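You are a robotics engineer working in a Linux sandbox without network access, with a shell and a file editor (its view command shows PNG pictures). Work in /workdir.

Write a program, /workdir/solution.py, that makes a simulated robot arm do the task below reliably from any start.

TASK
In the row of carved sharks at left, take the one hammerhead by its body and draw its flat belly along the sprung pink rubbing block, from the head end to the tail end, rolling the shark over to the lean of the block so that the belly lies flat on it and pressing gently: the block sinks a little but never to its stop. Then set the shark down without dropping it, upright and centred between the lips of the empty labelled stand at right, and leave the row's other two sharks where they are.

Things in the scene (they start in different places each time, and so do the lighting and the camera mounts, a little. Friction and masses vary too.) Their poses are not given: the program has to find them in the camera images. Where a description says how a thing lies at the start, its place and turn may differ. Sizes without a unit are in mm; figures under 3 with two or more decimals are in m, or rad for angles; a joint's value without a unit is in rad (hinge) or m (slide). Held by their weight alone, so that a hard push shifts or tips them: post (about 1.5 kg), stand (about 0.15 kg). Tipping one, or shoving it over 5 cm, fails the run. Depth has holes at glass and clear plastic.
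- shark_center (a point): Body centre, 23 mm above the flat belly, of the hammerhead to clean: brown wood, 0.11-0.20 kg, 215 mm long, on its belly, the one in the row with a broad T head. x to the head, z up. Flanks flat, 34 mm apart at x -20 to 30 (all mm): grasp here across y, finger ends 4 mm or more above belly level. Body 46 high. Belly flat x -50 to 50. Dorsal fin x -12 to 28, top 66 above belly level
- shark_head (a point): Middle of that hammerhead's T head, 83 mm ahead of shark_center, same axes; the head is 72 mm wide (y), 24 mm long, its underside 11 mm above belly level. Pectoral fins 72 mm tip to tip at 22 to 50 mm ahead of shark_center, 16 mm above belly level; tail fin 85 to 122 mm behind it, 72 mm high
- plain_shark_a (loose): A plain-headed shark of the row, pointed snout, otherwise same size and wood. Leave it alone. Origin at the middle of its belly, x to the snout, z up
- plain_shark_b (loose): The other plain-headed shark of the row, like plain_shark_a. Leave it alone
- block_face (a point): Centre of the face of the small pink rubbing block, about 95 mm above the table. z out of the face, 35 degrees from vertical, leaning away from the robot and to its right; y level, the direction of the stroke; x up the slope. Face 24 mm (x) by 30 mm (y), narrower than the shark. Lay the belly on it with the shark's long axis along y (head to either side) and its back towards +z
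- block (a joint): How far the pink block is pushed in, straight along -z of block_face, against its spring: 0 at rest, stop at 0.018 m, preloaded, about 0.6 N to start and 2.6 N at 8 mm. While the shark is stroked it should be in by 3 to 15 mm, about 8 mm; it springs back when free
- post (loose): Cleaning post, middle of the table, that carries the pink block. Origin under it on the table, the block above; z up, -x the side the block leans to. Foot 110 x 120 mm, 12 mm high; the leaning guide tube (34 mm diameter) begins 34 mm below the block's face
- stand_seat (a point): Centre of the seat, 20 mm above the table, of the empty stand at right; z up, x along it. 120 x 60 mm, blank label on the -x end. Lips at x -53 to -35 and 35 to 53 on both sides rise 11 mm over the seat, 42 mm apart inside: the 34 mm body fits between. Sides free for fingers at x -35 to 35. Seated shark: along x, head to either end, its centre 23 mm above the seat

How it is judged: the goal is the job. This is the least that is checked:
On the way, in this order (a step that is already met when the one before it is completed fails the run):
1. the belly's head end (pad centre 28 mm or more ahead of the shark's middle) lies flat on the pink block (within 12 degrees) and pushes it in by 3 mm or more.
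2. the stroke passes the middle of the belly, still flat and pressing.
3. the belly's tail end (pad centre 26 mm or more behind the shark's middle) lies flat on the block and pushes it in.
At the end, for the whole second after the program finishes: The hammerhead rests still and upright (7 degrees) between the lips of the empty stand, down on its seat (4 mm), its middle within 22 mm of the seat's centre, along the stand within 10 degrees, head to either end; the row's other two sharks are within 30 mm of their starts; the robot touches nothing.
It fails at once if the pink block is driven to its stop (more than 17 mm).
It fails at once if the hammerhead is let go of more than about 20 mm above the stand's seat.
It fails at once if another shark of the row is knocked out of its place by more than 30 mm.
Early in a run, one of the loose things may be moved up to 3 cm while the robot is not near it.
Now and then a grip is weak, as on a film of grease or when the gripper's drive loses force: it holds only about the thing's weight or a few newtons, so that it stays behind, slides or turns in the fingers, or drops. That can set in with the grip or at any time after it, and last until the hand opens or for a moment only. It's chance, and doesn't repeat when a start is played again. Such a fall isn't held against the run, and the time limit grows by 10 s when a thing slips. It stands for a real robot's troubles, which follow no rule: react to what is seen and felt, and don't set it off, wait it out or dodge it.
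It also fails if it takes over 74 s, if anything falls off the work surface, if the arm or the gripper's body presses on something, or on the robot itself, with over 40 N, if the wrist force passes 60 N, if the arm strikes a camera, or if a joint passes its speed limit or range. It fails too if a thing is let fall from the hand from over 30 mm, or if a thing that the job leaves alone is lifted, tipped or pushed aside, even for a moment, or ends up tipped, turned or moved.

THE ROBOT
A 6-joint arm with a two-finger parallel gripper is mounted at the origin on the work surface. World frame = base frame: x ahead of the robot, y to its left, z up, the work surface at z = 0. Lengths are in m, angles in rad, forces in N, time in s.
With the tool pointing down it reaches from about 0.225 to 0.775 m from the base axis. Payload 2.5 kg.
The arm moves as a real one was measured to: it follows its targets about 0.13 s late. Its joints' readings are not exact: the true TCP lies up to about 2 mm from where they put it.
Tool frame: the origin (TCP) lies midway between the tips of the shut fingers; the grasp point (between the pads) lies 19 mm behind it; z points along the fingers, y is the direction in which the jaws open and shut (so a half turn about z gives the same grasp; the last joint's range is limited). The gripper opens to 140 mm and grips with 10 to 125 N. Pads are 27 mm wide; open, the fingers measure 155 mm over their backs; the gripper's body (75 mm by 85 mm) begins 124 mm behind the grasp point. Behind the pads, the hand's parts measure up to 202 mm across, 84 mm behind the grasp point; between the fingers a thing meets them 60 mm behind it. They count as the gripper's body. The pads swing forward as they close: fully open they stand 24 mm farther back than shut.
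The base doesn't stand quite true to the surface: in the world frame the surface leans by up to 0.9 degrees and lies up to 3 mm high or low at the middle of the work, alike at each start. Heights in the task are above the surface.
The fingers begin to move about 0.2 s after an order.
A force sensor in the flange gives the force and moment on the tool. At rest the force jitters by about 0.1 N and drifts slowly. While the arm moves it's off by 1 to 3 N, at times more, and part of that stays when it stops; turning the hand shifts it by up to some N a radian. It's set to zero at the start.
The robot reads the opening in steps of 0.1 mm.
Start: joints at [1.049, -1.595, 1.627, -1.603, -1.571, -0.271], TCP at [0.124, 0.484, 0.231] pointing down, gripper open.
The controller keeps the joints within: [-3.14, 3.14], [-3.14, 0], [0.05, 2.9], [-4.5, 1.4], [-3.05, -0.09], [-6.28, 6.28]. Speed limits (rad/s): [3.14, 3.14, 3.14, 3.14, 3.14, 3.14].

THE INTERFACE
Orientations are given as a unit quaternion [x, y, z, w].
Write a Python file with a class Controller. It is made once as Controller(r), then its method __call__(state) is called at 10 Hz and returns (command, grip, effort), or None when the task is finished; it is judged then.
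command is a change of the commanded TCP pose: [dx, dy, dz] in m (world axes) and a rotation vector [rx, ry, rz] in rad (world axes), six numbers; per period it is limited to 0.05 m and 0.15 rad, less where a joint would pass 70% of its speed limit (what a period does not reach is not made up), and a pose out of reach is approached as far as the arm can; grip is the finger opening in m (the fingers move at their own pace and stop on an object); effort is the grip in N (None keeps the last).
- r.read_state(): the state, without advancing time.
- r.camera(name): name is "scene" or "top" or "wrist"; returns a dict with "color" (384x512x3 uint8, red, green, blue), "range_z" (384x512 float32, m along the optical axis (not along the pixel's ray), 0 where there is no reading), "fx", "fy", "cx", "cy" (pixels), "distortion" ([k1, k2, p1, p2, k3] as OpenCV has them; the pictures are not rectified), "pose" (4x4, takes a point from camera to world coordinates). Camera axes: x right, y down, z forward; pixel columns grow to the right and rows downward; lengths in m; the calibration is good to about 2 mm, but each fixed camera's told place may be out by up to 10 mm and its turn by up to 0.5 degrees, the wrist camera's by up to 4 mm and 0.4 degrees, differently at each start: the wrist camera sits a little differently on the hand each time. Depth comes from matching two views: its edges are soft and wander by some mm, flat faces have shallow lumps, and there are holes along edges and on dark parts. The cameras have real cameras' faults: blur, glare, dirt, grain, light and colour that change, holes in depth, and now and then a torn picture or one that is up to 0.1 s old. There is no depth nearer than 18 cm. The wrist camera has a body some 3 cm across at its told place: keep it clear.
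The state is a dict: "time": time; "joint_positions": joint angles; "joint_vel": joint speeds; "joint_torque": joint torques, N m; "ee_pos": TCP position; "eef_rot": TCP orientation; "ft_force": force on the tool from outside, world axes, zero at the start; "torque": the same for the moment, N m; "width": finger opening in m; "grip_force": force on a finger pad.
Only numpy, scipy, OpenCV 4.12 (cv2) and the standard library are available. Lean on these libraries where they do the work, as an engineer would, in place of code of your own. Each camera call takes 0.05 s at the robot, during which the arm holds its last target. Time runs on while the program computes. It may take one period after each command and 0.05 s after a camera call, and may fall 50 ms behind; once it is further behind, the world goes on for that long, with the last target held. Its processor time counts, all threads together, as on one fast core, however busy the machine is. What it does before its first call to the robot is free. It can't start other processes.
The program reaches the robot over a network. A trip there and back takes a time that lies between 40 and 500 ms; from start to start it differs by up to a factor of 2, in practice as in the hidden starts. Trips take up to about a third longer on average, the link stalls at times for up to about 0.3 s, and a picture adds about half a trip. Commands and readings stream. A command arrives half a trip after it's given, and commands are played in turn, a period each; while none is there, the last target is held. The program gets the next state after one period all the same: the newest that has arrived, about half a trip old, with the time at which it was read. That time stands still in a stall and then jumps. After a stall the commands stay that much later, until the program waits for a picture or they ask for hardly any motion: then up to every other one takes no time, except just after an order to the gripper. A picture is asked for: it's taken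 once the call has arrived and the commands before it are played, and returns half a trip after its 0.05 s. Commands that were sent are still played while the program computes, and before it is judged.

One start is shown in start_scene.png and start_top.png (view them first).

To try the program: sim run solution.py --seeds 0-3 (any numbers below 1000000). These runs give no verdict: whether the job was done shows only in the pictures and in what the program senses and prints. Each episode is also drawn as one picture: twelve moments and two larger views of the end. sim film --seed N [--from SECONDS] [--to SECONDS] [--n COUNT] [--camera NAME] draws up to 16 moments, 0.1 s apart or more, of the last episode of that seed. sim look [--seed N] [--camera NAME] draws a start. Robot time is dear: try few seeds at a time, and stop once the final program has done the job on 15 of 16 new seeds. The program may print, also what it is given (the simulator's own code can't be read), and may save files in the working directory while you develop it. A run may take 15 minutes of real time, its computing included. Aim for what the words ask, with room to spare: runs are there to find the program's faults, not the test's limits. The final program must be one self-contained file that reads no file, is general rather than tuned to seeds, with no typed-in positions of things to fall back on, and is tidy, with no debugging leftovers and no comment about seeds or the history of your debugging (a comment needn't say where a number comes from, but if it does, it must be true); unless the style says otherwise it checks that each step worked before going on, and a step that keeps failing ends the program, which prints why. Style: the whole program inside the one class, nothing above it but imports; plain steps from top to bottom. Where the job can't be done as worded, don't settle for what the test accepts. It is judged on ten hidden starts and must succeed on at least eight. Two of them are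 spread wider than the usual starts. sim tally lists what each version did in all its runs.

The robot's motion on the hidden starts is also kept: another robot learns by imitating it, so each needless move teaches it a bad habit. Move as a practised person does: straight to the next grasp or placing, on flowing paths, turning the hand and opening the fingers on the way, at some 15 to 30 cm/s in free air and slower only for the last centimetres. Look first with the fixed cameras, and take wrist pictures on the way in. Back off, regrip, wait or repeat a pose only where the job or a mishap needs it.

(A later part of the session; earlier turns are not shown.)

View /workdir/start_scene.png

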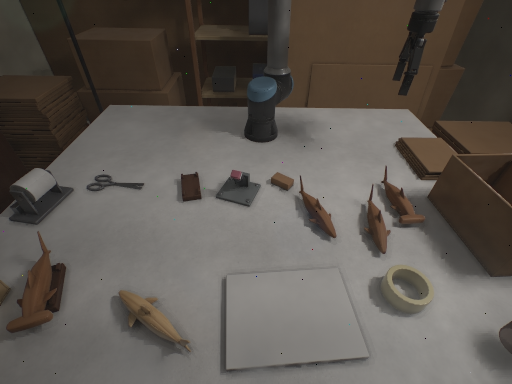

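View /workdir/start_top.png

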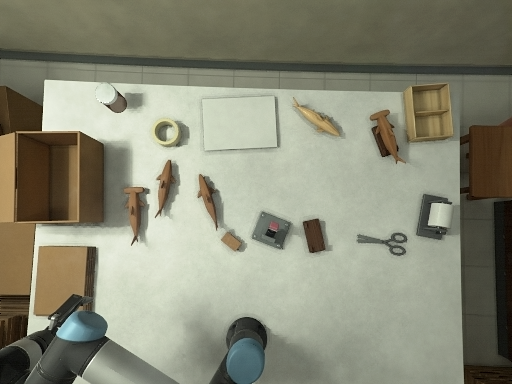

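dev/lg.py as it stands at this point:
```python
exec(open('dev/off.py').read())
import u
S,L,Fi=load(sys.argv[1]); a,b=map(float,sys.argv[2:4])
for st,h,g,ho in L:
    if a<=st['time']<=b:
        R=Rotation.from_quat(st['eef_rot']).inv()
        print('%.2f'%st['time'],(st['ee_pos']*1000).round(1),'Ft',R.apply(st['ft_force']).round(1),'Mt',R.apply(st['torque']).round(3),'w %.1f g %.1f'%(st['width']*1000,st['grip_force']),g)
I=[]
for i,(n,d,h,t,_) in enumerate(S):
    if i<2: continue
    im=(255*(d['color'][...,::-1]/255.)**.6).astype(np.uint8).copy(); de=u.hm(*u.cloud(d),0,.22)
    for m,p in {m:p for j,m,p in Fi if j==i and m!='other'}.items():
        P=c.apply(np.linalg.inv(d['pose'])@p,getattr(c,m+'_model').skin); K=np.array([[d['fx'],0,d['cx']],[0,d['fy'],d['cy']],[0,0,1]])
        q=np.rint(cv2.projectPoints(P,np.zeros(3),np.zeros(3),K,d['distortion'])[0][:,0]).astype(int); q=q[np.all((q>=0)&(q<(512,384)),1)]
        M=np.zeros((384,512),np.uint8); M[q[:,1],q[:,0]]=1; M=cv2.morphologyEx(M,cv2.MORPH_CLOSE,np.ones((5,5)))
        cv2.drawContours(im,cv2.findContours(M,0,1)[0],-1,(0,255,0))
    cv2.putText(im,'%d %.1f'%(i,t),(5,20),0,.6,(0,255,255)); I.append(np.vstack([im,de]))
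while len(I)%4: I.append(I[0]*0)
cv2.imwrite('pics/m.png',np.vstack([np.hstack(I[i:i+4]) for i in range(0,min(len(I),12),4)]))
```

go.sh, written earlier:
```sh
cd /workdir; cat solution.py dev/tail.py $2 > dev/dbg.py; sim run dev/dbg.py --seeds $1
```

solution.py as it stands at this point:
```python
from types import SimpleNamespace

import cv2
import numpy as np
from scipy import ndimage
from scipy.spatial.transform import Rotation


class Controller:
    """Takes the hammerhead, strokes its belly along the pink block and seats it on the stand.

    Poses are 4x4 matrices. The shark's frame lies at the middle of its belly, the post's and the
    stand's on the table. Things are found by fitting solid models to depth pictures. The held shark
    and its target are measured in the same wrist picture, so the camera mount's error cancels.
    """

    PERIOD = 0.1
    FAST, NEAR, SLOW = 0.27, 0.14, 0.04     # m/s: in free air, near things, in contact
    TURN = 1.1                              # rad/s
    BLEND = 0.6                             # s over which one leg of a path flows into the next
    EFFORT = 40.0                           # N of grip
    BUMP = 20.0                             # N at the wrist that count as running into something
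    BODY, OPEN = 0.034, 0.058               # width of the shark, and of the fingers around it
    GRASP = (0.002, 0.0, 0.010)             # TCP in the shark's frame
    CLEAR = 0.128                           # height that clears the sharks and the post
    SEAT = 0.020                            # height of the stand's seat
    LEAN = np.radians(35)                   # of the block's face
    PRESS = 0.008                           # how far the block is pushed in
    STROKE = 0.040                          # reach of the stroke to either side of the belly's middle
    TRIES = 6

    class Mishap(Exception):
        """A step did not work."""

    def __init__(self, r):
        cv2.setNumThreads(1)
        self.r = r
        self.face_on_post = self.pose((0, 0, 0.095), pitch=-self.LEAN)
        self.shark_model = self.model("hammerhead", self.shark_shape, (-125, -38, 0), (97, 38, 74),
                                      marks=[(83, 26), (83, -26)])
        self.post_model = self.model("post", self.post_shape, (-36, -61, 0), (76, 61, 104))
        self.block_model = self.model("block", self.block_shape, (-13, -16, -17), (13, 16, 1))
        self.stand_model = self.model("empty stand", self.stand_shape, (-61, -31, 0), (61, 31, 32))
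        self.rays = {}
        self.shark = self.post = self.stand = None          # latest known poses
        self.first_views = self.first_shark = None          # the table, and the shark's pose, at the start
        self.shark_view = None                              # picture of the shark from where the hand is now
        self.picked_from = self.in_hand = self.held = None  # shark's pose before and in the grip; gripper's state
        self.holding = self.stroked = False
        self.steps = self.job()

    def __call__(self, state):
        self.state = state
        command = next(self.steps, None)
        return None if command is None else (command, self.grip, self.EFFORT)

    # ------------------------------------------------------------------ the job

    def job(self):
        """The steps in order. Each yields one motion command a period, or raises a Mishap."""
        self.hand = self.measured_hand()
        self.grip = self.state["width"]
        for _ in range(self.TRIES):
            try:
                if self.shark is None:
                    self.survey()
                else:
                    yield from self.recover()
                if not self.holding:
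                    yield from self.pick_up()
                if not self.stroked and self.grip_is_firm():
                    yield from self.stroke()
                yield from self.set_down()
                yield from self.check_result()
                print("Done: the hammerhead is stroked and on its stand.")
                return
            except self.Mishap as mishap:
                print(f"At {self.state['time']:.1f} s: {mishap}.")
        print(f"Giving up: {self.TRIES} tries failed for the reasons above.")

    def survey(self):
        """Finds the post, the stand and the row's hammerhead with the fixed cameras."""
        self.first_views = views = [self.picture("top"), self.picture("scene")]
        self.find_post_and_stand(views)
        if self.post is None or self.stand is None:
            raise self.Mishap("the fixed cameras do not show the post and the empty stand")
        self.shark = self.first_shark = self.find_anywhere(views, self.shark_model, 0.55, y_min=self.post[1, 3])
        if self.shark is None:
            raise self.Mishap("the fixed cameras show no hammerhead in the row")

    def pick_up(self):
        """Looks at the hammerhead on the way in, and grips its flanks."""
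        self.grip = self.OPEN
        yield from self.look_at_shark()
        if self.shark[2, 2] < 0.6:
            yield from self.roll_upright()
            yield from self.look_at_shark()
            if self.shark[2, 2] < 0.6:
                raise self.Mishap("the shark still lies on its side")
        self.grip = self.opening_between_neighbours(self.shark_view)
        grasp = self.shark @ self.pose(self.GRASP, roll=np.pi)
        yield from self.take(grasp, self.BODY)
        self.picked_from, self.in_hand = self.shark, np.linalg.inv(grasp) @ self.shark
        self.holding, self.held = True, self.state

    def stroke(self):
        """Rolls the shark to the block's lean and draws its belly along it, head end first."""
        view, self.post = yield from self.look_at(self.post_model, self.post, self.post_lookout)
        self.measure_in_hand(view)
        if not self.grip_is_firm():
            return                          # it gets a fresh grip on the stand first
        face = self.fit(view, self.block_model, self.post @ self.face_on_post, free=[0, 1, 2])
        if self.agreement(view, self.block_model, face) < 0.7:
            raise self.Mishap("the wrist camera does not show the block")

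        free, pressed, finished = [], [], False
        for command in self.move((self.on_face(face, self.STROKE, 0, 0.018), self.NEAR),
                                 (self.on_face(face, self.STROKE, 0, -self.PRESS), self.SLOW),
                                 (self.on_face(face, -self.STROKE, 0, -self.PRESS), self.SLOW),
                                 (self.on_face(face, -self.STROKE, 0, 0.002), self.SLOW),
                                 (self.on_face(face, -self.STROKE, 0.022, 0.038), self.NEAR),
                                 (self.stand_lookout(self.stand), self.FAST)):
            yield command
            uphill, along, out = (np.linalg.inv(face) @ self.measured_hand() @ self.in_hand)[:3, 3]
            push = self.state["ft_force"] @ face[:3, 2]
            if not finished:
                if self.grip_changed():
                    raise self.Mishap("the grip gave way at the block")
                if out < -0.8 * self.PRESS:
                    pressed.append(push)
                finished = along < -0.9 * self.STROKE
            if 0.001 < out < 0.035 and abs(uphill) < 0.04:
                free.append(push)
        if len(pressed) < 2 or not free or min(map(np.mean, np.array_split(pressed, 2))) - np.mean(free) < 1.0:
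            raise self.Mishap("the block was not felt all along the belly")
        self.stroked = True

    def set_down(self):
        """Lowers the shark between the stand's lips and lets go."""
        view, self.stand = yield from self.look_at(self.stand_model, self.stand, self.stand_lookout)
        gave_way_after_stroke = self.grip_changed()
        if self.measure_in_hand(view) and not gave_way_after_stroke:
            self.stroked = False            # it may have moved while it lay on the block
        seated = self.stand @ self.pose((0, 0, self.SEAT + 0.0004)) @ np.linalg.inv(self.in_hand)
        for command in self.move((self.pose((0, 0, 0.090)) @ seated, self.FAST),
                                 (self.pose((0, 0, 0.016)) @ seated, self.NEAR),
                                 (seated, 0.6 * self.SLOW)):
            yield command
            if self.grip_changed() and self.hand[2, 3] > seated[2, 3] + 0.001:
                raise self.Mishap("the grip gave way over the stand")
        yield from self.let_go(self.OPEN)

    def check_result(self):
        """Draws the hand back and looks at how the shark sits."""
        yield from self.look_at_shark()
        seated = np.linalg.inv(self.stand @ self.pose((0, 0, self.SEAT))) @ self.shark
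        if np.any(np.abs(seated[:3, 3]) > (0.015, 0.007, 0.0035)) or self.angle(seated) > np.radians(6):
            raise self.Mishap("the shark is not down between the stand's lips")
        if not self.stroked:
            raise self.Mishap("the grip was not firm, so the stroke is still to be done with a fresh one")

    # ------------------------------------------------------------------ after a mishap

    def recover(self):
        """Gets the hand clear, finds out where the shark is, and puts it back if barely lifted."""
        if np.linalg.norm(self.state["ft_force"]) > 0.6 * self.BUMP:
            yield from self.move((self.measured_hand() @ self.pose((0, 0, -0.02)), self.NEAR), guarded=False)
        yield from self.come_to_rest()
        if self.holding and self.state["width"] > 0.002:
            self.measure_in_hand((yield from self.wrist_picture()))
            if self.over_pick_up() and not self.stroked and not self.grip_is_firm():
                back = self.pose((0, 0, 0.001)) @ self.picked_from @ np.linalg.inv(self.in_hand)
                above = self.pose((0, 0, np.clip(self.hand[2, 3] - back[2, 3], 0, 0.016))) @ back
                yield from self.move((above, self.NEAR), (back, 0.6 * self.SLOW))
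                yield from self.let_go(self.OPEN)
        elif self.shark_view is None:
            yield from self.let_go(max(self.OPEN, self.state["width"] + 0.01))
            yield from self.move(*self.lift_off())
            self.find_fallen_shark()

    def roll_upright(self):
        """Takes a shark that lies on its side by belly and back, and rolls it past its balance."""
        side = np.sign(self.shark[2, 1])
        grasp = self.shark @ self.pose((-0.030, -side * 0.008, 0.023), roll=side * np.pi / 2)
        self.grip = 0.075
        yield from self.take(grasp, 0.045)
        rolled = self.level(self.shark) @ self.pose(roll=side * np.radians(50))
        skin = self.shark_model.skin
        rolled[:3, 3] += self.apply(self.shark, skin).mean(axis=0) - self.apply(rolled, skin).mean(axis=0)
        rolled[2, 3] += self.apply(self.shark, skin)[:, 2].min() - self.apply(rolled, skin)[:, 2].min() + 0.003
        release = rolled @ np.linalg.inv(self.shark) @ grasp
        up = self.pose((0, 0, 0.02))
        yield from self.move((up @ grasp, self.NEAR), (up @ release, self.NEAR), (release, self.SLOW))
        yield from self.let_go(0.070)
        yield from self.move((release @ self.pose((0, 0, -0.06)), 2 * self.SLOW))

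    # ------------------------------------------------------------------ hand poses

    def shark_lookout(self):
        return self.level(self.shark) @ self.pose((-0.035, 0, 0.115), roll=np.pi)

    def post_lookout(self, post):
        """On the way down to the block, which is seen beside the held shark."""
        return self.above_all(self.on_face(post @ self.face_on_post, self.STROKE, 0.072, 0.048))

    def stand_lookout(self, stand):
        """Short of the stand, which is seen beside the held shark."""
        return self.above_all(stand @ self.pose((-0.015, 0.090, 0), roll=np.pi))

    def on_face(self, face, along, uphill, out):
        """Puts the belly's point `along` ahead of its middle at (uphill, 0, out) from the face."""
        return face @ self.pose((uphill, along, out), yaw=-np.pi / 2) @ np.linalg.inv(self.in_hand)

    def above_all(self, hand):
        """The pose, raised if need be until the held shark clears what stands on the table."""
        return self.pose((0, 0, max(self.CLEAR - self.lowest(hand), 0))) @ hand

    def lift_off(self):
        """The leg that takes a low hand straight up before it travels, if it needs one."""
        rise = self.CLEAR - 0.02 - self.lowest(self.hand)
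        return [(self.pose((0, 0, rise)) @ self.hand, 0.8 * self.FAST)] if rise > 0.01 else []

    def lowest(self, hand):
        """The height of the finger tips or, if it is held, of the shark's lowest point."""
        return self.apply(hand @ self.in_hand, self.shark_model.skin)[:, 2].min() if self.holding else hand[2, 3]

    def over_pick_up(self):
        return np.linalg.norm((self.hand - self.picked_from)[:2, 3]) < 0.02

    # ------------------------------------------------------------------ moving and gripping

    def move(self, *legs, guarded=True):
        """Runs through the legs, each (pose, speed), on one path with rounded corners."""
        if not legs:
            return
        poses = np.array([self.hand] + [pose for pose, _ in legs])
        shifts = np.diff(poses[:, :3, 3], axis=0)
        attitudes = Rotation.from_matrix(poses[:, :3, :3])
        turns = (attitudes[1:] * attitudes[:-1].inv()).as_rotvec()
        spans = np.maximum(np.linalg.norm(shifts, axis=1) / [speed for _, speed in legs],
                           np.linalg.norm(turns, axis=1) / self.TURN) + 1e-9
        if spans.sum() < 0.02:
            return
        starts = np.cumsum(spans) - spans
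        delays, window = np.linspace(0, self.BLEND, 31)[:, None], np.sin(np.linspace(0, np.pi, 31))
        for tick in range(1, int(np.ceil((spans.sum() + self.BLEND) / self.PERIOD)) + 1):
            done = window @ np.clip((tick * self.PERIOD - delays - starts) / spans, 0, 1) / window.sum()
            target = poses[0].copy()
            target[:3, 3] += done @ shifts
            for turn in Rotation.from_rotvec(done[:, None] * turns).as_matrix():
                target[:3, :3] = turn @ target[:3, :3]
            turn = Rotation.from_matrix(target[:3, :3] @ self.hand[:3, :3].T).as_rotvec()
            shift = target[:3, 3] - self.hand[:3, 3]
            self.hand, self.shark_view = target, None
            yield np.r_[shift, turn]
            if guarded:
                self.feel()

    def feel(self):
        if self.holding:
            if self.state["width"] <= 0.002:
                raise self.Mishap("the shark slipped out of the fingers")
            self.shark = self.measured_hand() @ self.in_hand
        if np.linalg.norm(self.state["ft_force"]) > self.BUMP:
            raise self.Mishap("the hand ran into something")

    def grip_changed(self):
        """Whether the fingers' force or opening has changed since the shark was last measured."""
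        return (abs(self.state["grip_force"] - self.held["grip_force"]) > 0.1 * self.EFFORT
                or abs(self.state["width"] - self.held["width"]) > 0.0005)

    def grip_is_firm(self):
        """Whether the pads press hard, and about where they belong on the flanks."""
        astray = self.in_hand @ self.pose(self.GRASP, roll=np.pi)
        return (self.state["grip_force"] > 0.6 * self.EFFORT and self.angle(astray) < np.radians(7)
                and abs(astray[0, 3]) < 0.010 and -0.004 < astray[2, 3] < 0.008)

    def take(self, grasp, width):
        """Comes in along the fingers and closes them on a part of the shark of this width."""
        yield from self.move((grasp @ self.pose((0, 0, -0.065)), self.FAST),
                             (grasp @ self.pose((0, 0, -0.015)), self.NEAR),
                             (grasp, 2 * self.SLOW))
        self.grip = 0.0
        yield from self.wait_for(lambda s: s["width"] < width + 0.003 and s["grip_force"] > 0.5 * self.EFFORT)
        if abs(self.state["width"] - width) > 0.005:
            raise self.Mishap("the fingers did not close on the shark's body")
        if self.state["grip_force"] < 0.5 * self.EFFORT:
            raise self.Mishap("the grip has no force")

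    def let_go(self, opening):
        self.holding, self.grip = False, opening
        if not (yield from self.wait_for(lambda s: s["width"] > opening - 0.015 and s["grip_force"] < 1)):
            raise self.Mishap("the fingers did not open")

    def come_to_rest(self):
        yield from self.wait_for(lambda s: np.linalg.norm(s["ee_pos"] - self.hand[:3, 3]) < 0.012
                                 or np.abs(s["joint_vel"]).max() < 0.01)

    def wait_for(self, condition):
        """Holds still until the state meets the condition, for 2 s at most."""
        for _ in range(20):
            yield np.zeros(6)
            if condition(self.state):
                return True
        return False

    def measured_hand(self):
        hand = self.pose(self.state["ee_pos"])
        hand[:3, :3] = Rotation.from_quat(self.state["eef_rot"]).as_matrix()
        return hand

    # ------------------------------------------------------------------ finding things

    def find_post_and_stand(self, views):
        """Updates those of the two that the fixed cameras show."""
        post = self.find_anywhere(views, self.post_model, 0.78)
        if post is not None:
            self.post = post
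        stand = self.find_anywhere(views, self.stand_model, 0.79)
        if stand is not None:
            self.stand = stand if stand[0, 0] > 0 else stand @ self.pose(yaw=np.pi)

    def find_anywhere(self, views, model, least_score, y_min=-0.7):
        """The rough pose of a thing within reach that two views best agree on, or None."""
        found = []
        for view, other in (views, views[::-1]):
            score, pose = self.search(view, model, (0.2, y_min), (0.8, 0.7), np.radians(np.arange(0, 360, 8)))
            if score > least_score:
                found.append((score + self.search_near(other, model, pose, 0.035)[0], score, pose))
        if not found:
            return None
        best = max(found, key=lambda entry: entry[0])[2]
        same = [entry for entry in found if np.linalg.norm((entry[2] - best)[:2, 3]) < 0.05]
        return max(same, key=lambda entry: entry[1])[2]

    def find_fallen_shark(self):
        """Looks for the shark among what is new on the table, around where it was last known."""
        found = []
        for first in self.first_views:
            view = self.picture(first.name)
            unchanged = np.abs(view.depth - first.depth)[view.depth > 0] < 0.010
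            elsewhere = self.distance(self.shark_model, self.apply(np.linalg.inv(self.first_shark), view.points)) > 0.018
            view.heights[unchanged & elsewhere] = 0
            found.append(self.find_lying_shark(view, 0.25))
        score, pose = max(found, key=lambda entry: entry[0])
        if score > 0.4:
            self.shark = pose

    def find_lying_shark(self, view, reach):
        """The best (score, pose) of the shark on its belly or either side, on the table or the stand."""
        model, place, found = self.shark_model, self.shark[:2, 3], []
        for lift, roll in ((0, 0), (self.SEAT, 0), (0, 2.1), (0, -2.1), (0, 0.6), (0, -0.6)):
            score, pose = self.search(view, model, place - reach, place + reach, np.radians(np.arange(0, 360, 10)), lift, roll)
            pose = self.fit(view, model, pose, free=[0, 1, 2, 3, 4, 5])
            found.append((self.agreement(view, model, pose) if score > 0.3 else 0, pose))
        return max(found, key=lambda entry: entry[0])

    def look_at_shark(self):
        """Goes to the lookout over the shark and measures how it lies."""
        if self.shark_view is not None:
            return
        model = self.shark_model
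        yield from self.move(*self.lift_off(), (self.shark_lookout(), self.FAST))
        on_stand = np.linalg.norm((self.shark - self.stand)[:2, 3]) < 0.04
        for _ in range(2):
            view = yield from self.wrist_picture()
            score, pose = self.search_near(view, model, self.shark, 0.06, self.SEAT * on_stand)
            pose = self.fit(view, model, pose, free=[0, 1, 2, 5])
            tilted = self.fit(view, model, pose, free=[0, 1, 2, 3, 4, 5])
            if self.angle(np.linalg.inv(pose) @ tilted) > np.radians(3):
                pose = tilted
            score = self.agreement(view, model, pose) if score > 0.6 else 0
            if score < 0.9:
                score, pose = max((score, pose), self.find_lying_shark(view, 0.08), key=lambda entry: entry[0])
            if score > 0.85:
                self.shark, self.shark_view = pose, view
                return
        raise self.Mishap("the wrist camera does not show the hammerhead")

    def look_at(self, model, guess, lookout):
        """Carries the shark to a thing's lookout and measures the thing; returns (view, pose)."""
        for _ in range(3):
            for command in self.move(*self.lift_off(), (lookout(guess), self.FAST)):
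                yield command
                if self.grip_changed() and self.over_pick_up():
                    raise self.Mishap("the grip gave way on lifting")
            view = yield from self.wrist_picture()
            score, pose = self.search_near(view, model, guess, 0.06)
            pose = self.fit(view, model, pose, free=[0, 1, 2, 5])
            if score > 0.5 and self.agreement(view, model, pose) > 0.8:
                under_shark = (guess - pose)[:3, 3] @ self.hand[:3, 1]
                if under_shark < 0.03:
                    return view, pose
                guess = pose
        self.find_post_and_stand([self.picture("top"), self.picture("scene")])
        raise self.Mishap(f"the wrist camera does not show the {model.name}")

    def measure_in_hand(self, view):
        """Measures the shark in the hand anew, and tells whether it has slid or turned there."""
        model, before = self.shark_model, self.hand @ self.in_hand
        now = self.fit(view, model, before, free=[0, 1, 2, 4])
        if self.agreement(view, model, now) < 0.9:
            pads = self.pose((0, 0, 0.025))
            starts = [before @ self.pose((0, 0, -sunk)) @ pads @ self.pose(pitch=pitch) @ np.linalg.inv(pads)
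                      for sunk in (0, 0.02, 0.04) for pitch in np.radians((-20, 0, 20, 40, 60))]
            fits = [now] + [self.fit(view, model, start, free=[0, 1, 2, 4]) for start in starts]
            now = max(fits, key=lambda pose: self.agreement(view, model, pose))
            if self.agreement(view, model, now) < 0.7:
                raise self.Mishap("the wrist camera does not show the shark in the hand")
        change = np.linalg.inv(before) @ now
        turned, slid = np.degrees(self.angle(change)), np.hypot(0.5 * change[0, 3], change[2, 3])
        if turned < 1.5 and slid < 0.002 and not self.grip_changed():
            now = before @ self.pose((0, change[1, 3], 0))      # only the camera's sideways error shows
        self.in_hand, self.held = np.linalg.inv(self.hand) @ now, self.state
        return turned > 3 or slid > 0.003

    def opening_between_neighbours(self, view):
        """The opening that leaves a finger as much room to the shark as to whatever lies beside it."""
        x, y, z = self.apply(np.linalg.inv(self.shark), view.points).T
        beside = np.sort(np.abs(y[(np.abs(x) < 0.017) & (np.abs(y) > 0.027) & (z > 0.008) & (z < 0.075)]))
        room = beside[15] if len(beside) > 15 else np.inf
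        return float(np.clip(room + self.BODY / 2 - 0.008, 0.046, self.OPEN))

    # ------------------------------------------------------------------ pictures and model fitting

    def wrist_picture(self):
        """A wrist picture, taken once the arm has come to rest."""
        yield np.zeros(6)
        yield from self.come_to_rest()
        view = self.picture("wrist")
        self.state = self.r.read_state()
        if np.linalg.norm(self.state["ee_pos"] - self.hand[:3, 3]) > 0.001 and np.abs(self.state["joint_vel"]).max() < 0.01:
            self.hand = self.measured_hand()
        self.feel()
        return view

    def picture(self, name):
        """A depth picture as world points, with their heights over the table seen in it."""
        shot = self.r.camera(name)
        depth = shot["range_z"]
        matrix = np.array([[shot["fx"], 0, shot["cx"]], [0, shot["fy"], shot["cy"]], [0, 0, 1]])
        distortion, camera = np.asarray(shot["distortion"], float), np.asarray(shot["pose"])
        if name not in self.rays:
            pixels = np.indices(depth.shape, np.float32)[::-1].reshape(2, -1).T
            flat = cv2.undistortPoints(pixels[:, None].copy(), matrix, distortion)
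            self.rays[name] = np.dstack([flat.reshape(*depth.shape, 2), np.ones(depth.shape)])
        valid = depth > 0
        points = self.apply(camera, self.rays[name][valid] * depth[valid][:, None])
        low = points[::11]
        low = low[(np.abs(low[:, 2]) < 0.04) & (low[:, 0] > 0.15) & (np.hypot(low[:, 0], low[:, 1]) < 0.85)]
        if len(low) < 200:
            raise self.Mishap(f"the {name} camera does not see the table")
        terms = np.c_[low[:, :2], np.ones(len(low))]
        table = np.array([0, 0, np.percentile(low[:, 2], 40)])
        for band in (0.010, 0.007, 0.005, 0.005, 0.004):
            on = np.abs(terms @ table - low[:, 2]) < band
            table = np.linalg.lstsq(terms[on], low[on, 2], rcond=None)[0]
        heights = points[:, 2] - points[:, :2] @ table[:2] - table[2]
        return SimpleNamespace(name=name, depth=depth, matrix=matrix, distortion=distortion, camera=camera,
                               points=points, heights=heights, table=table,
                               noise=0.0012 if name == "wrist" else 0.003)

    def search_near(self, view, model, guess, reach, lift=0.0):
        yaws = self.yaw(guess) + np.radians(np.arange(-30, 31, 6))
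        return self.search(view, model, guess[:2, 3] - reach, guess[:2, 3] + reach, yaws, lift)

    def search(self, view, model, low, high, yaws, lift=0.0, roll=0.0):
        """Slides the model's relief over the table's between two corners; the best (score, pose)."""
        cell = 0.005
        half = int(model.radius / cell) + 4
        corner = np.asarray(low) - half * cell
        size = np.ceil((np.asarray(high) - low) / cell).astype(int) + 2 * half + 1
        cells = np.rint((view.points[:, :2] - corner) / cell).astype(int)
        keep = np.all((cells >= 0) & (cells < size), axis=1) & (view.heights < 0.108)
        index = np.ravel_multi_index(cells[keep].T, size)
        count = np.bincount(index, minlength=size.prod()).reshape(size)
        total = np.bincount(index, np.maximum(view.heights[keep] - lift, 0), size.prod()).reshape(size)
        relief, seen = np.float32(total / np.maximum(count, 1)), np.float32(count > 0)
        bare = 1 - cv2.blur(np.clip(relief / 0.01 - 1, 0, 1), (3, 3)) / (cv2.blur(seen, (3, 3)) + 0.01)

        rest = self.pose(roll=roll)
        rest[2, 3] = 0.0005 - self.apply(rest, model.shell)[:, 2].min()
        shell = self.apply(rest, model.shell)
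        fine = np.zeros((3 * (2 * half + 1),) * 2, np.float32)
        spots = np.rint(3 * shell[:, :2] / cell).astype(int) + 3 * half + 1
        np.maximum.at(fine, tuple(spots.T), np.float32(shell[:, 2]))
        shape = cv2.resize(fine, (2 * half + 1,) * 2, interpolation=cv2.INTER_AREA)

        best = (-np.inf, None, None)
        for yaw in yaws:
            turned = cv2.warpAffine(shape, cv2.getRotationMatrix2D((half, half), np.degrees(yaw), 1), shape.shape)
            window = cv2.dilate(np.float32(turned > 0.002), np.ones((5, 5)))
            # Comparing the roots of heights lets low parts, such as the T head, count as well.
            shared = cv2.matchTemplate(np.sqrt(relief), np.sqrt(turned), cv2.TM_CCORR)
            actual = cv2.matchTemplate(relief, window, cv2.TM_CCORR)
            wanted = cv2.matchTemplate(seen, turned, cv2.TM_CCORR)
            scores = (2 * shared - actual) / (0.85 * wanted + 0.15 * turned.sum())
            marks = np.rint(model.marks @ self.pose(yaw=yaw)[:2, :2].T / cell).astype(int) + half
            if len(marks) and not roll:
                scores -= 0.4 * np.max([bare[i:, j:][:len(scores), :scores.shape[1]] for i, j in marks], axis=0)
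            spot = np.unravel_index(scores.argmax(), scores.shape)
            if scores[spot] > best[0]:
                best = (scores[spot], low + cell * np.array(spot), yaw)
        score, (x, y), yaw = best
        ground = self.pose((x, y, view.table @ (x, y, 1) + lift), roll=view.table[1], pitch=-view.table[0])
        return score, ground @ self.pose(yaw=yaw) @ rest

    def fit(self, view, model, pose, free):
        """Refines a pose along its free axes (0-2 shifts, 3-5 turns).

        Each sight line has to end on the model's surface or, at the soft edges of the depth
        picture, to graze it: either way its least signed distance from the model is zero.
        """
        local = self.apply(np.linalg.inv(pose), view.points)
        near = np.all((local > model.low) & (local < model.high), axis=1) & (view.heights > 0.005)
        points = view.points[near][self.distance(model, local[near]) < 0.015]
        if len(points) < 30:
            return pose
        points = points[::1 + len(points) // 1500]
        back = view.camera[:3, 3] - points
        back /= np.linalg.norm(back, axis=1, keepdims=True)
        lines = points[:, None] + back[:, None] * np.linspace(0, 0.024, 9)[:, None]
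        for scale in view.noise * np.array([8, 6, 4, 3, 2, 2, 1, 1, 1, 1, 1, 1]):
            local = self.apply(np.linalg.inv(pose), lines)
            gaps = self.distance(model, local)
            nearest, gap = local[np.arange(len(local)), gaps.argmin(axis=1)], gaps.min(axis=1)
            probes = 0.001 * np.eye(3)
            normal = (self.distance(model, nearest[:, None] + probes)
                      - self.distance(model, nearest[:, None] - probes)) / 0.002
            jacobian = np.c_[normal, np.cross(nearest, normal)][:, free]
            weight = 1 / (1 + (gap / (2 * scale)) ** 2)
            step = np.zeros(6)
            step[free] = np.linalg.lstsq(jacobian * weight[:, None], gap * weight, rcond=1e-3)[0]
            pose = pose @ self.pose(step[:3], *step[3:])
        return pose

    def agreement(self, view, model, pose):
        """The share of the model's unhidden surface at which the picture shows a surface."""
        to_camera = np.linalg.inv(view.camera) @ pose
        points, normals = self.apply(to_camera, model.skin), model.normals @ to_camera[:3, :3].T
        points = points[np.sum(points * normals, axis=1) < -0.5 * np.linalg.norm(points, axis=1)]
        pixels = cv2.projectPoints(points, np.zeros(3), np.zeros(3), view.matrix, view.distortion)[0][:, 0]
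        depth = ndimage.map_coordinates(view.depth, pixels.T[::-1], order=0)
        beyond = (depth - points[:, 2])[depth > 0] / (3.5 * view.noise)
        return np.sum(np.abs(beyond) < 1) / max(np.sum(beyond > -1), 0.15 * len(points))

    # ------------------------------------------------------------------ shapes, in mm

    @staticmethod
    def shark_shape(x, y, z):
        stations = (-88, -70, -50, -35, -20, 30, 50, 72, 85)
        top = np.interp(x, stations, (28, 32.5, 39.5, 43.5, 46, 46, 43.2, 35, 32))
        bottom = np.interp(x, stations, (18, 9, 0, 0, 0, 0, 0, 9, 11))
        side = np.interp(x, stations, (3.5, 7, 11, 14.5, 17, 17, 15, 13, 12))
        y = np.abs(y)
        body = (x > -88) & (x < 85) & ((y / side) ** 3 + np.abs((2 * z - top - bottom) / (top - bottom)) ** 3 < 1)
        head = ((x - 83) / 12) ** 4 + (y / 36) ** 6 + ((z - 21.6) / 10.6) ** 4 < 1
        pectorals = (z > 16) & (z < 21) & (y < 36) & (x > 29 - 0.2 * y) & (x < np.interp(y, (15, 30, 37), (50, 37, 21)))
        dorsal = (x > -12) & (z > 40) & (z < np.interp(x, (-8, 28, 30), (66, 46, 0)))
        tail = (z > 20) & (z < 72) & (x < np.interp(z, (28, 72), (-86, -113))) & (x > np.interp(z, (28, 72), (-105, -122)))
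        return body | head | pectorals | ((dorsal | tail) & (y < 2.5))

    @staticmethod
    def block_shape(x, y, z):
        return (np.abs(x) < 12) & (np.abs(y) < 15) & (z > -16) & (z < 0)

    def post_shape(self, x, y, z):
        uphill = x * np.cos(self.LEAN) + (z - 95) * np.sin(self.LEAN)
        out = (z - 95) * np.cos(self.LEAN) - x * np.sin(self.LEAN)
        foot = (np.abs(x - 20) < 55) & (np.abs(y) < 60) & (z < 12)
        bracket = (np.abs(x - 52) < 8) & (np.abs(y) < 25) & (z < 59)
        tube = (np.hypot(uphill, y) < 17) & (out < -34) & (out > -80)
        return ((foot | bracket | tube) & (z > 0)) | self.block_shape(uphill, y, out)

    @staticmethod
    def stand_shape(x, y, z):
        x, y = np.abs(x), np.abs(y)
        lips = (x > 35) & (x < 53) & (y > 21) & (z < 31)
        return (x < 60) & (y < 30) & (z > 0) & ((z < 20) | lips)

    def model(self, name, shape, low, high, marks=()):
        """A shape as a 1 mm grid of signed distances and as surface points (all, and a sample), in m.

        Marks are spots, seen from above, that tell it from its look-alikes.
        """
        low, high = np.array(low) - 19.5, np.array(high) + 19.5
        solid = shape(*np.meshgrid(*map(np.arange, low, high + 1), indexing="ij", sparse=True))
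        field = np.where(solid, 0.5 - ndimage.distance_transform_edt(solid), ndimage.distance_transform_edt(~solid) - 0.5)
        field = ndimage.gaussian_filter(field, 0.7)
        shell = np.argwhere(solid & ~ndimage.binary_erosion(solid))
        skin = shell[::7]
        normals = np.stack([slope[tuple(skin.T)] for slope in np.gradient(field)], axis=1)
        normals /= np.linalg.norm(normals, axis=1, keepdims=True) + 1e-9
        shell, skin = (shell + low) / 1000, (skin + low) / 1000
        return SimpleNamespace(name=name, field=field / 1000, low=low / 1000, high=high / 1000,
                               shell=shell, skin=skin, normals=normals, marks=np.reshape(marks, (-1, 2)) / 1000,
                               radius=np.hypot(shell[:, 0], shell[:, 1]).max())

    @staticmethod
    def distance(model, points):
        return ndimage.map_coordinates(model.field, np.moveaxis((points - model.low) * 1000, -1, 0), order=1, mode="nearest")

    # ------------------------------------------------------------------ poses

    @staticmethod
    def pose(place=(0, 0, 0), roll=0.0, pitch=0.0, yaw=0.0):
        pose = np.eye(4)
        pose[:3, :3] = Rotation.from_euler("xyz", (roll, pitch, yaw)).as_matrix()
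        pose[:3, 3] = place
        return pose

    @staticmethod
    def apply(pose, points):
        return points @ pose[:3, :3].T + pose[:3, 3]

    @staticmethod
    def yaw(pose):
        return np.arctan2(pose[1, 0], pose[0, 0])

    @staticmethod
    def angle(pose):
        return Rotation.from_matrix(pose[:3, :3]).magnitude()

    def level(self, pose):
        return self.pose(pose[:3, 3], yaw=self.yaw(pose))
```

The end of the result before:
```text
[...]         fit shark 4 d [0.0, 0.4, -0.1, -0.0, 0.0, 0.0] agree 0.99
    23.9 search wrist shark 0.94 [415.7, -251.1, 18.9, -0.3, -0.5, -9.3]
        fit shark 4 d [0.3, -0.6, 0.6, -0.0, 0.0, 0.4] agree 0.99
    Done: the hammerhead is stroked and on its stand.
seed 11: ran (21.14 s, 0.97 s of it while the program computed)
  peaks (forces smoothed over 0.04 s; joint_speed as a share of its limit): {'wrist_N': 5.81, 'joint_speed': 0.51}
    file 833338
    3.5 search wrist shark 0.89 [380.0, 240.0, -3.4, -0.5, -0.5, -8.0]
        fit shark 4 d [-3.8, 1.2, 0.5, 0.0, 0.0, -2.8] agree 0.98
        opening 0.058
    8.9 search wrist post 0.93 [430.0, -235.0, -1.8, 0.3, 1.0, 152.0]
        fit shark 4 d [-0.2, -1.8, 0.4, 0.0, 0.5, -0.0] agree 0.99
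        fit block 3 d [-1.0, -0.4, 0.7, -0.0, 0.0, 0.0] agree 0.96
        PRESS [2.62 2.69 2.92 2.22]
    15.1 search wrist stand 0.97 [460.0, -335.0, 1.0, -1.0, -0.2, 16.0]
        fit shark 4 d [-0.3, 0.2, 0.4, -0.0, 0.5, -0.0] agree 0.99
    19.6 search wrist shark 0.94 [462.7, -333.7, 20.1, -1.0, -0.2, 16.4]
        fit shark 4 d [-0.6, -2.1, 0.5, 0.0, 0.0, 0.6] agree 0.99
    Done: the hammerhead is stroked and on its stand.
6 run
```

```bash
cd /workdir; echo S7; python3 dev/lg.py 917906 4.9 7.3; echo; python3 dev/lg.py 917906 9.8 11.6;echo; python3 dev/lg.py 917906 14.7 15.9; echo S8; python3 dev/lg.py 989464 5.4 7.5; echo S9; python3 dev/lg.py 982143 5.2 6.2; echo S10;  python3 dev/lg.py 168592 10.8 12.8; python3 dev/lg.py 168592 21.4 22.5
```

```text
S7
4.96 [525.7 378.9  11.3] Ft [-0.3  2.6 -0.8] Mt [-0.053  0.002  0.022] w 58.0 g 0.0 0.0
5.06 [525.7 378.9  11.1] Ft [-0.4  2.7 -0.6] Mt [-0.053 -0.007  0.026] w 58.0 g 0.0 0.0
5.16 [525.8 378.9  11. ] Ft [-0.2  2.5 -0.5] Mt [-0.054  0.003  0.021] w 58.0 g 0.0 0.0
5.26 [525.8 378.9  11. ] Ft [-0.2  2.5 -0.8] Mt [-0.049 -0.013  0.023] w 39.8 g 0.0 0.0
5.36 [525.9 379.   11.2] Ft [-0.9  2.6 -2.6] Mt [-0.076 -0.14   0.021] w 32.8 g 40.1 0.0
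5.46 [525.9 379.   11.2] Ft [-0.3  2.7 -2.6] Mt [-0.087 -0.115  0.019] w 32.8 g 40.1 0.0
5.55 [525.9 379.   11.2] Ft [0.1 2.4 0.1] Mt [-0.037  0.037  0.013] w 33.2 g 28.4 0.0
5.66 [525.6 378.8  11.5] Ft [-0.2  2.3  1.6] Mt [-0.006  0.014  0.023] w 33.7 g 12.1 0.0
5.76 [525.7 378.9  13.5] Ft [-0.3  2.4  0.6] Mt [-0.085 -0.007  0.022] w 33.7 g 11.5 0.0
5.86 [525.7 378.9  14.4] Ft [-0.5  2.1  0.5] Mt [-0.073 -0.018  0.024] w 33.7 g 11.2 0.058
6.23 [525.7 378.9  14.6] Ft [-0.5  2.1  1. ] Mt [-0.004  0.006  0.016] w 33.7 g 11.1 0.058
6.33 [525.7 378.9  14.6] Ft [-0.3  2.2  1. ] Mt [-0.011  0.002  0.02 ] w 33.7 g 11.1 0.058
6.42 [525.7 378.9  14.6] Ft [-0.2  2.   1.2] Mt [-0.01   0.012  0.013] w 33.7 g 11.1 0.058
6.53 [525.8 378.9  14.7] Ft [-0.6  2.2 -0.2] Mt [-0.05  -0.016  0.022] w 51.9 g 0.0 0.058
6.62 [525.8 378.9  14.7] Ft [-0.6  2.2 -0.2] Mt [-0.045 -0.004  0.026] w 58.0 g 0.0 0.058
6.73 [525.8 378.9  14.8] Ft [-0.3  2.4 -0.2] Mt [-0.053 -0.01   0.013] w 58.0 g 0.0 0.058
6.83 [525.7 378.9  15.2] Ft [-0.3  2.4  0.3] Mt [-0.043 -0.002  0.018] w 58.0 g 0.0 0.058
6.93 [525.6 378.8  17.9] Ft [-0.7  3.   0.9] Mt [-0.064 -0.02   0.022] w 58.0 g 0.0 0.058
7.03 [525.6 378.8  24.6] Ft [-1.7  1.6  0.7] Mt [-0.051 -0.021  0.015] w 58.0 g 0.0 0.058
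7.12 [525.6 378.8  35.1] Ft [-1.1  2.2  0.8] Mt [-0.056 -0.013  0.016] w 58.0 g 0.0 0.058
7.23 [525.4 379.   52.8] Ft [-1.2  2.8 -0.6] Mt [-0.058  0.013  0.02 ] w 58.0 g 0.0 0.058

9.81 [525.8 380.   11.3] Ft [-0.3  2.9 -0. ] Mt [-0.058 -0.014  0.029] w 58.0 g 0.0 0.0
9.91 [525.9 380.   11. ] Ft [-0.3  2.4 -0.7] Mt [-0.055 -0.015  0.027] w 58.0 g 0.0 0.0
10.01 [525.9 380.1  10.9] Ft [-0.2  2.5 -0.4] Mt [-0.055 -0.01   0.028] w 58.0 g 0.0 0.0
10.10 [525.9 380.1  10.9] Ft [-0.4  2.5 -0.5] Mt [-0.053 -0.013  0.023] w 41.9 g 0.0 0.0
10.21 [526.  380.1  11.1] Ft [-1.   2.6 -2.3] Mt [-0.095 -0.138  0.028] w 32.8 g 40.1 0.0
10.31 [526.  380.1  11.1] Ft [-0.6  2.7 -2.1] Mt [-0.089 -0.103  0.03 ] w 32.8 g 40.1 0.0
10.41 [526.  380.1  11.1] Ft [-0.3  2.6  1. ] Mt [-0.037  0.     0.023] w 33.4 g 21.6 0.0
10.50 [525.8 380.   11.3] Ft [-0.3  2.3  0.9] Mt [ 0.05  -0.007  0.02 ] w 33.8 g 4.9 0.0
10.61 [525.9 380.1  13.4] Ft [-0.2  2.5 -0.3] Mt [-0.077 -0.018  0.02 ] w 33.8 g 4.5 0.0
10.70 [525.9 380.1  14.3] Ft [-0.3  2.4  0.6] Mt [-0.058 -0.002  0.029] w 33.8 g 4.4 0.058
11.03 [525.9 380.1  14.6] Ft [-0.   2.4  0.7] Mt [0.025 0.049 0.015] w 33.8 g 4.3 0.058
11.13 [525.9 380.1  14.6] Ft [-0.   2.3  0.4] Mt [0.028 0.042 0.017] w 33.8 g 4.3 0.058
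11.22 [525.9 380.1  14.6] Ft [0.  2.3 0.4] Mt [0.025 0.045 0.019] w 33.8 g 4.3 0.058
11.32 [525.9 380.1  14.6] Ft [-0.3  2.6 -0.1] Mt [-0.058 -0.008  0.021] w 52.0 g 0.0 0.058
11.37 [525.9 380.1  14.6] Ft [-0.2  2.6  0. ] Mt [-0.058 -0.009  0.031] w 57.7 g 0.0 0.058
11.37 [525.9 380.1  14.6] Ft [-0.2  2.6  0. ] Mt [-0.058 -0.009  0.031] w 57.7 g 0.0 0.058

14.80 [526.  381.3  10.9] Ft [-0.3  2.6 -0.1] Mt [-0.065 -0.012  0.021] w 58.0 g 0.0 0.0
14.90 [526.  381.3  10.8] Ft [-0.2  2.4  0. ] Mt [-0.068 -0.013  0.022] w 58.0 g 0.0 0.0
15.00 [526.  381.4  10.8] Ft [-0.3  2.7  0.3] Mt [-0.067 -0.016  0.027] w 37.7 g 0.0 0.0
15.09 [526.1 381.4  11. ] Ft [-0.7  2.8 -2.7] Mt [-0.084 -0.137  0.025] w 32.8 g 40.1 0.0
15.20 [526.1 381.4  11. ] Ft [-0.3  2.3 -2.1] Mt [-0.082 -0.115  0.021] w 32.8 g 40.1 0.0
15.30 [526.1 381.4  11.1] Ft [ 0.2  2.1 -0.4] Mt [0.089 0.138 0.024] w 32.8 g 39.9 0.0
15.40 [525.9 381.3  11.1] Ft [-0.5  2.3  1.6] Mt [-0.046 -0.012  0.025] w 32.8 g 39.7 0.0
15.50 [525.8 381.2  12.6] Ft [-0.4  2.2  2.4] Mt [-0.052 -0.042  0.017] w 32.8 g 39.7 0.0
15.60 [525.7 381.2  17.8] Ft [-1.   2.6  2.9] Mt [-0.045 -0.024  0.027] w 32.8 g 39.7 0.0
15.69 [525.7 381.2  26.8] Ft [-0.4  2.6  3.5] Mt [-0.054 -0.038  0.016] w 32.8 g 39.7 0.0
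15.79 [525.8 381.3  41.4] Ft [1.4 2.8 2.7] Mt [-0.044 -0.035  0.017] w 32.8 g 39.7 0.0
15.90 [526.  381.   61.6] Ft [-0.6  1.3  1.8] Mt [ 0.024 -0.061  0.022] w 32.8 g 39.7 0.0
S8
5.42 [525.9 221.4  12.7] Ft [-1.3 -4.1  0.1] Mt [ 0.018 -0.008  0.054] w 58.0 g 0.0 0.0
5.51 [525.9 221.4  12.5] Ft [-1.1 -4.7 -0.4] Mt [ 0.016 -0.011  0.054] w 58.0 g 0.0 0.0
5.61 [526.  221.4  12.4] Ft [-0.9 -4.6 -0.3] Mt [ 0.02  -0.01   0.056] w 58.0 g 0.0 0.0
5.71 [526.  221.4  12.4] Ft [-1.  -4.6 -0.2] Mt [ 0.008 -0.017  0.059] w 46.0 g 0.0 0.0
5.81 [526.1 221.4  12.6] Ft [-0.4 -4.  -2.2] Mt [-0.097 -0.026  0.048] w 32.8 g 39.8 0.0
5.91 [526.1 221.4  12.6] Ft [-1.  -4.3 -2.7] Mt [-0.092 -0.106  0.056] w 32.8 g 39.9 0.0
6.02 [526.1 221.4  12.6] Ft [-0.2 -4.1 -1.6] Mt [-0.05   0.084  0.052] w 32.8 g 39.8 0.0
6.12 [525.9 221.4  12.8] Ft [-0.3 -4.3  1.6] Mt [0.024 0.01  0.059] w 33.4 g 18.6 0.0
6.22 [525.8 221.4  14.9] Ft [-1.4 -4.7  2.1] Mt [0.009 0.016 0.055] w 33.4 g 17.9 0.0
6.32 [525.8 221.4  20.3] Ft [-0.  -5.6  1.2] Mt [ 0.01  -0.017  0.07 ] w 32.5 g 47.1 0.0
6.41 [526.  221.4  23.2] Ft [-0.8 -4.6  1.1] Mt [ 0.014 -0.017  0.058] w 32.5 g 47.1 0.0
6.83 [525.8 221.4  24. ] Ft [-0.7 -4.7  1.7] Mt [ 0.013 -0.03   0.056] w 32.5 g 47.1 0.0
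6.92 [525.8 221.4  24. ] Ft [-0.9 -4.6  1.7] Mt [ 0.007 -0.026  0.058] w 32.5 g 47.1 0.0
7.02 [525.8 221.4  24.4] Ft [-0.9 -4.7  2.4] Mt [ 0.015 -0.025  0.061] w 32.5 g 47.1 0.0
7.12 [525.7 221.4  26.5] Ft [-1.  -5.5  2.5] Mt [ 0.009 -0.032  0.052] w 32.5 g 47.1 0.0
7.22 [525.7 221.4  32.3] Ft [-2.1 -4.9  2.7] Mt [ 0.017 -0.025  0.054] w 32.5 g 47.1 0.0
7.32 [525.7 221.4  42.4] Ft [ 0.1 -4.1  4. ] Mt [ 0.013 -0.04   0.051] w 32.5 g 47.1 0.0
7.42 [525.8 221.3  57.7] Ft [-1.9 -5.5  3.2] Mt [ 0.052 -0.021  0.063] w 32.5 g 47.1 0.0
S9
5.21 [539.4 315.5  10.9] Ft [-2.3  1.3 -0. ] Mt [ 0.015  0.001 -0.049] w 58.0 g 0.0 0.0
5.31 [539.4 315.5  10.9] Ft [-2.3  1.2  0.4] Mt [ 0.014 -0.003 -0.052] w 41.9 g 0.0 0.0
5.41 [539.6 315.5  11.2] Ft [-1.8  1.7 -3.1] Mt [-0.005 -0.072 -0.046] w 32.8 g 40.2 0.0
5.51 [539.6 315.6  11.2] Ft [-1.9  1.3 -2.3] Mt [ 0.021 -0.043 -0.047] w 32.8 g 40.2 0.0
5.61 [539.6 315.6  11.2] Ft [-1.6  1.3 -0.9] Mt [ 0.068  0.159 -0.047] w 32.8 g 40.2 0.0
5.70 [539.4 315.5  11.3] Ft [-1.9  1.5  2.3] Mt [ 0.013 -0.034 -0.05 ] w 32.8 g 39.9 0.0
5.81 [539.2 315.4  13.6] Ft [-2.3  1.6  2.7] Mt [ 0.009 -0.026 -0.054] w 32.8 g 39.9 0.0
5.91 [539.1 315.4  19.9] Ft [-2.5  1.2  3.2] Mt [ 0.005 -0.02  -0.042] w 32.8 g 39.9 0.0
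6.01 [539.2 315.4  31.2] Ft [-1.2  1.3  3.2] Mt [ 0.005 -0.027 -0.04 ] w 32.8 g 39.9 0.0
6.11 [539.3 315.4  47.4] Ft [-2.1  1.9  2.8] Mt [ 0.024 -0.018 -0.046] w 32.8 g 39.9 0.0
S10
10.82 [514.2  21.1  94.7] Ft [-0.6 -0.5 -2.9] Mt [-1.432 -0.17   0.036] w 32.9 g 40.0 0.0
10.93 [517.3  24.1  94.7] Ft [-0.2 -1.  -1.5] Mt [-1.426 -0.167  0.045] w 32.9 g 40.0 0.0
11.03 [520.2  26.8  94.7] Ft [-0.5 -0.7 -0.5] Mt [-1.415 -0.173  0.049] w 32.9 g 40.0 0.0
11.12 [523.2  29.5  94.7] Ft [ 0.  -0.3 -2.4] Mt [-1.417 -0.196  0.03 ] w 32.9 g 40.0 0.0
11.22 [526.1  32.2  94.7] Ft [-0.3 -0.3 -1.4] Mt [-1.399 -0.189  0.027] w 32.9 g 40.0 0.0
11.32 [528.8  34.7  94.7] Ft [-0.4 -0.1 -2.4] Mt [-1.407 -0.228  0.033] w 32.9 g 40.0 0.0
11.42 [531.7  37.5  94.7] Ft [-0.4 -0.5 -1.9] Mt [-1.423 -0.219  0.027] w 33.5 g 16.9 0.0
11.52 [534.6  40.2  94.8] Ft [-0.4 -0.1 -1.5] Mt [-1.421 -0.208  0.035] w 32.8 g 47.1 0.0
11.62 [537.5  42.9  94.8] Ft [ 0.1  0.3 -2. ] Mt [-1.419 -0.124  0.026] w 32.8 g 47.1 0.0
11.72 [538.8  44.2  94.7] Ft [ 0.  -0.4 -1.4] Mt [-1.405 -0.172  0.028] w 32.8 g 47.1 0.0
12.13 [539.2  44.5  94.8] Ft [ 0.1 -0.4 -1.2] Mt [-1.421 -0.216  0.038] w 32.8 g 47.1 0.0
12.22 [539.2  44.5  94.8] Ft [-0.1  0.2 -1.4] Mt [-1.471 -0.2    0.035] w 32.8 g 47.1 0.0
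12.32 [539.2  44.5  95.1] Ft [ 0.6  0.3 -1.2] Mt [-1.615 -0.029  0.038] w 32.8 g 47.2 0.0
12.43 [539.   44.5  97.6] Ft [ 0.4  0.5 -1. ] Mt [-1.631  0.025  0.025] w 32.8 g 47.2 0.0
12.53 [537.3  44.3 103.7] Ft [0.6 1.1 1.5] Mt [-1.547  0.057  0.031] w 32.8 g 47.2 0.0
12.62 [533.3  43.6 113.4] Ft [1.3 0.8 1.3] Mt [-1.542  0.044  0.022] w 32.8 g 47.1 0.0
12.72 [525.3  42.1 128.1] Ft [1.4 0.8 1. ] Mt [-1.463  0.03   0.015] w 32.8 g 47.1 0.0
21.40 [ 418.3 -253.8   35.5] Ft [ 1.1 -1.2  2. ] Mt [-0.041 -0.09   0.005] w 32.8 g 47.0 0.0
21.51 [ 418.3 -253.8   32.8] Ft [ 1.5 -1.   1.8] Mt [-0.037 -0.09  -0.007] w 32.8 g 47.0 0.0
21.61 [ 418.3 -253.8   30.6] Ft [ 0.7 -1.4  1.3] Mt [-0.053 -0.1   -0.009] w 32.8 g 47.0 0.0
21.70 [ 418.3 -253.8   29. ] Ft [ 1.2 -1.4  2.1] Mt [-0.042 -0.096 -0.003] w 32.8 g 47.0 0.0
21.80 [ 418.5 -253.9   28. ] Ft [ 1.1 -2.8 -7.4] Mt [ 0.497 -0.619  0.055] w 32.8 g 47.9 0.0
21.91 [ 418.7 -254.2   27.8] Ft [ -1.2  -3.3 -16.1] Mt [ 0.666 -1.475  0.016] w 32.8 g 48.8 0.058
22.00 [ 418.7 -254.4   27.8] Ft [ -1.9  -3.5 -17.9] Mt [ 0.754 -1.674  0.009] w 32.8 g 48.9 0.058
22.10 [ 418.8 -254.4   27.8] Ft [ -2.   -3.7 -18.1] Mt [ 0.779 -1.699  0.011] w 32.8 g 49.0 0.058
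22.21 [ 418.8 -254.4   27.8] Ft [ -1.8  -3.5 -18.2] Mt [ 0.779 -1.711  0.005] w 32.8 g 49.0 0.058
22.31 [ 418.5 -254.    27.2] Ft [ 1.  -1.1 -0.1] Mt [-0.023 -0.073  0.002] w 46.9 g 0.0 0.058
22.40 [ 418.4 -253.9   26.9] Ft [ 1.1 -1.2  0.2] Mt [-0.04  -0.066 -0.001] w 58.0 g 0.0 0.058
```

```bash
cd /workdir; sed -i 's/self.SEAT + 0.0004/self.SEAT + 0.0008/' solution.py; cat > dev/f.sh <<'E'
grep -v -e printed -e drawn -e 'opening 0.058' -e 'fit.*agree \(0.9[3-9]\|1.00\)' -e 'search wrist [a-z]* 0.\(9\|8[5-9]\)' | sed 's/(forces smoothed.*limit)//' | cut -c1-170
E
sh dev/go.sh 12-19 | sh dev/f.sh
```

```text
seed 12: ran (20.9 s, 0.92 s of it while the program computed)
  peaks : {'wrist_N': 4.34, 'joint_speed': 0.39}
    file 637365
        PRESS [2.57 2.74 2.65 2.3 ]
    Done: the hammerhead is stroked and on its stand.
seed 13: ran (21.22 s, 0.97 s of it while the program computed)
  peaks : {'wrist_N': 5.02, 'joint_speed': 0.36}
    file 294493
        fit block 3 d [-1.8, -0.4, 0.5, 0.0, 0.0, -0.0] agree 0.88
        PRESS [2.43 2.49 2.45 2.34]
    Done: the hammerhead is stroked and on its stand.
seed 14: ran (25.48 s, 1.09 s of it while the program computed)
  peaks : {'wrist_N': 4.43, 'joint_speed': 0.49}
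    file 691020
    At 5.5 s: the grip gave way on lifting.
        PRESS [2.48 2.34 2.43 2.68]
    Done: the hammerhead is stroked and on its stand.
seed 15: ran (21.21 s, 1.01 s of it while the program computed)
  peaks : {'wrist_N': 4.98, 'joint_speed': 0.48}
    file 688622
        PRESS [2.53 2.65 2.62 2.28]
    Done: the hammerhead is stroked and on its stand.
seed 16: ran (21.37 s, 0.99 s of it while the program computed)
  peaks : {'wrist_N': 3.46, 'joint_speed': 0.46}
    file 72032
        fit block 3 d [-1.7, -0.0, 0.4, 0.0, 0.0, -0.0] agree 0.92
        PRESS [2.78 2.96 2.75 2.61]
    Done: the hammerhead is stroked and on its stand.
seed 17: ran (21.25 s, 1.04 s of it while the program computed)
  peaks : {'wrist_N': 4.56, 'joint_speed': 0.43}
    file 882282
        PRESS [2.57 2.49 2.88 2.35]
    Done: the hammerhead is stroked and on its stand.
seed 18: ran (21.09 s, 0.94 s of it while the program computed)
  peaks : {'wrist_N': 5.72, 'joint_speed': 0.47}
    file 876331
        PRESS [2.34 2.47 2.47 2.04]
    Done: the hammerhead is stroked and on its stand.
seed 19: ran (20.18 s, 1.01 s of it while the program computed)
  peaks : {'wrist_N': 3.97, 'joint_speed': 0.49}
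    file 690627
        fit block 3 d [-1.3, -0.5, 0.5, 0.0, 0.0, 0.0] agree 0.90
        PRESS [2.51 2.39 2.71 2.45]
    Done: the hammerhead is stroked and on its stand.
8 run
```

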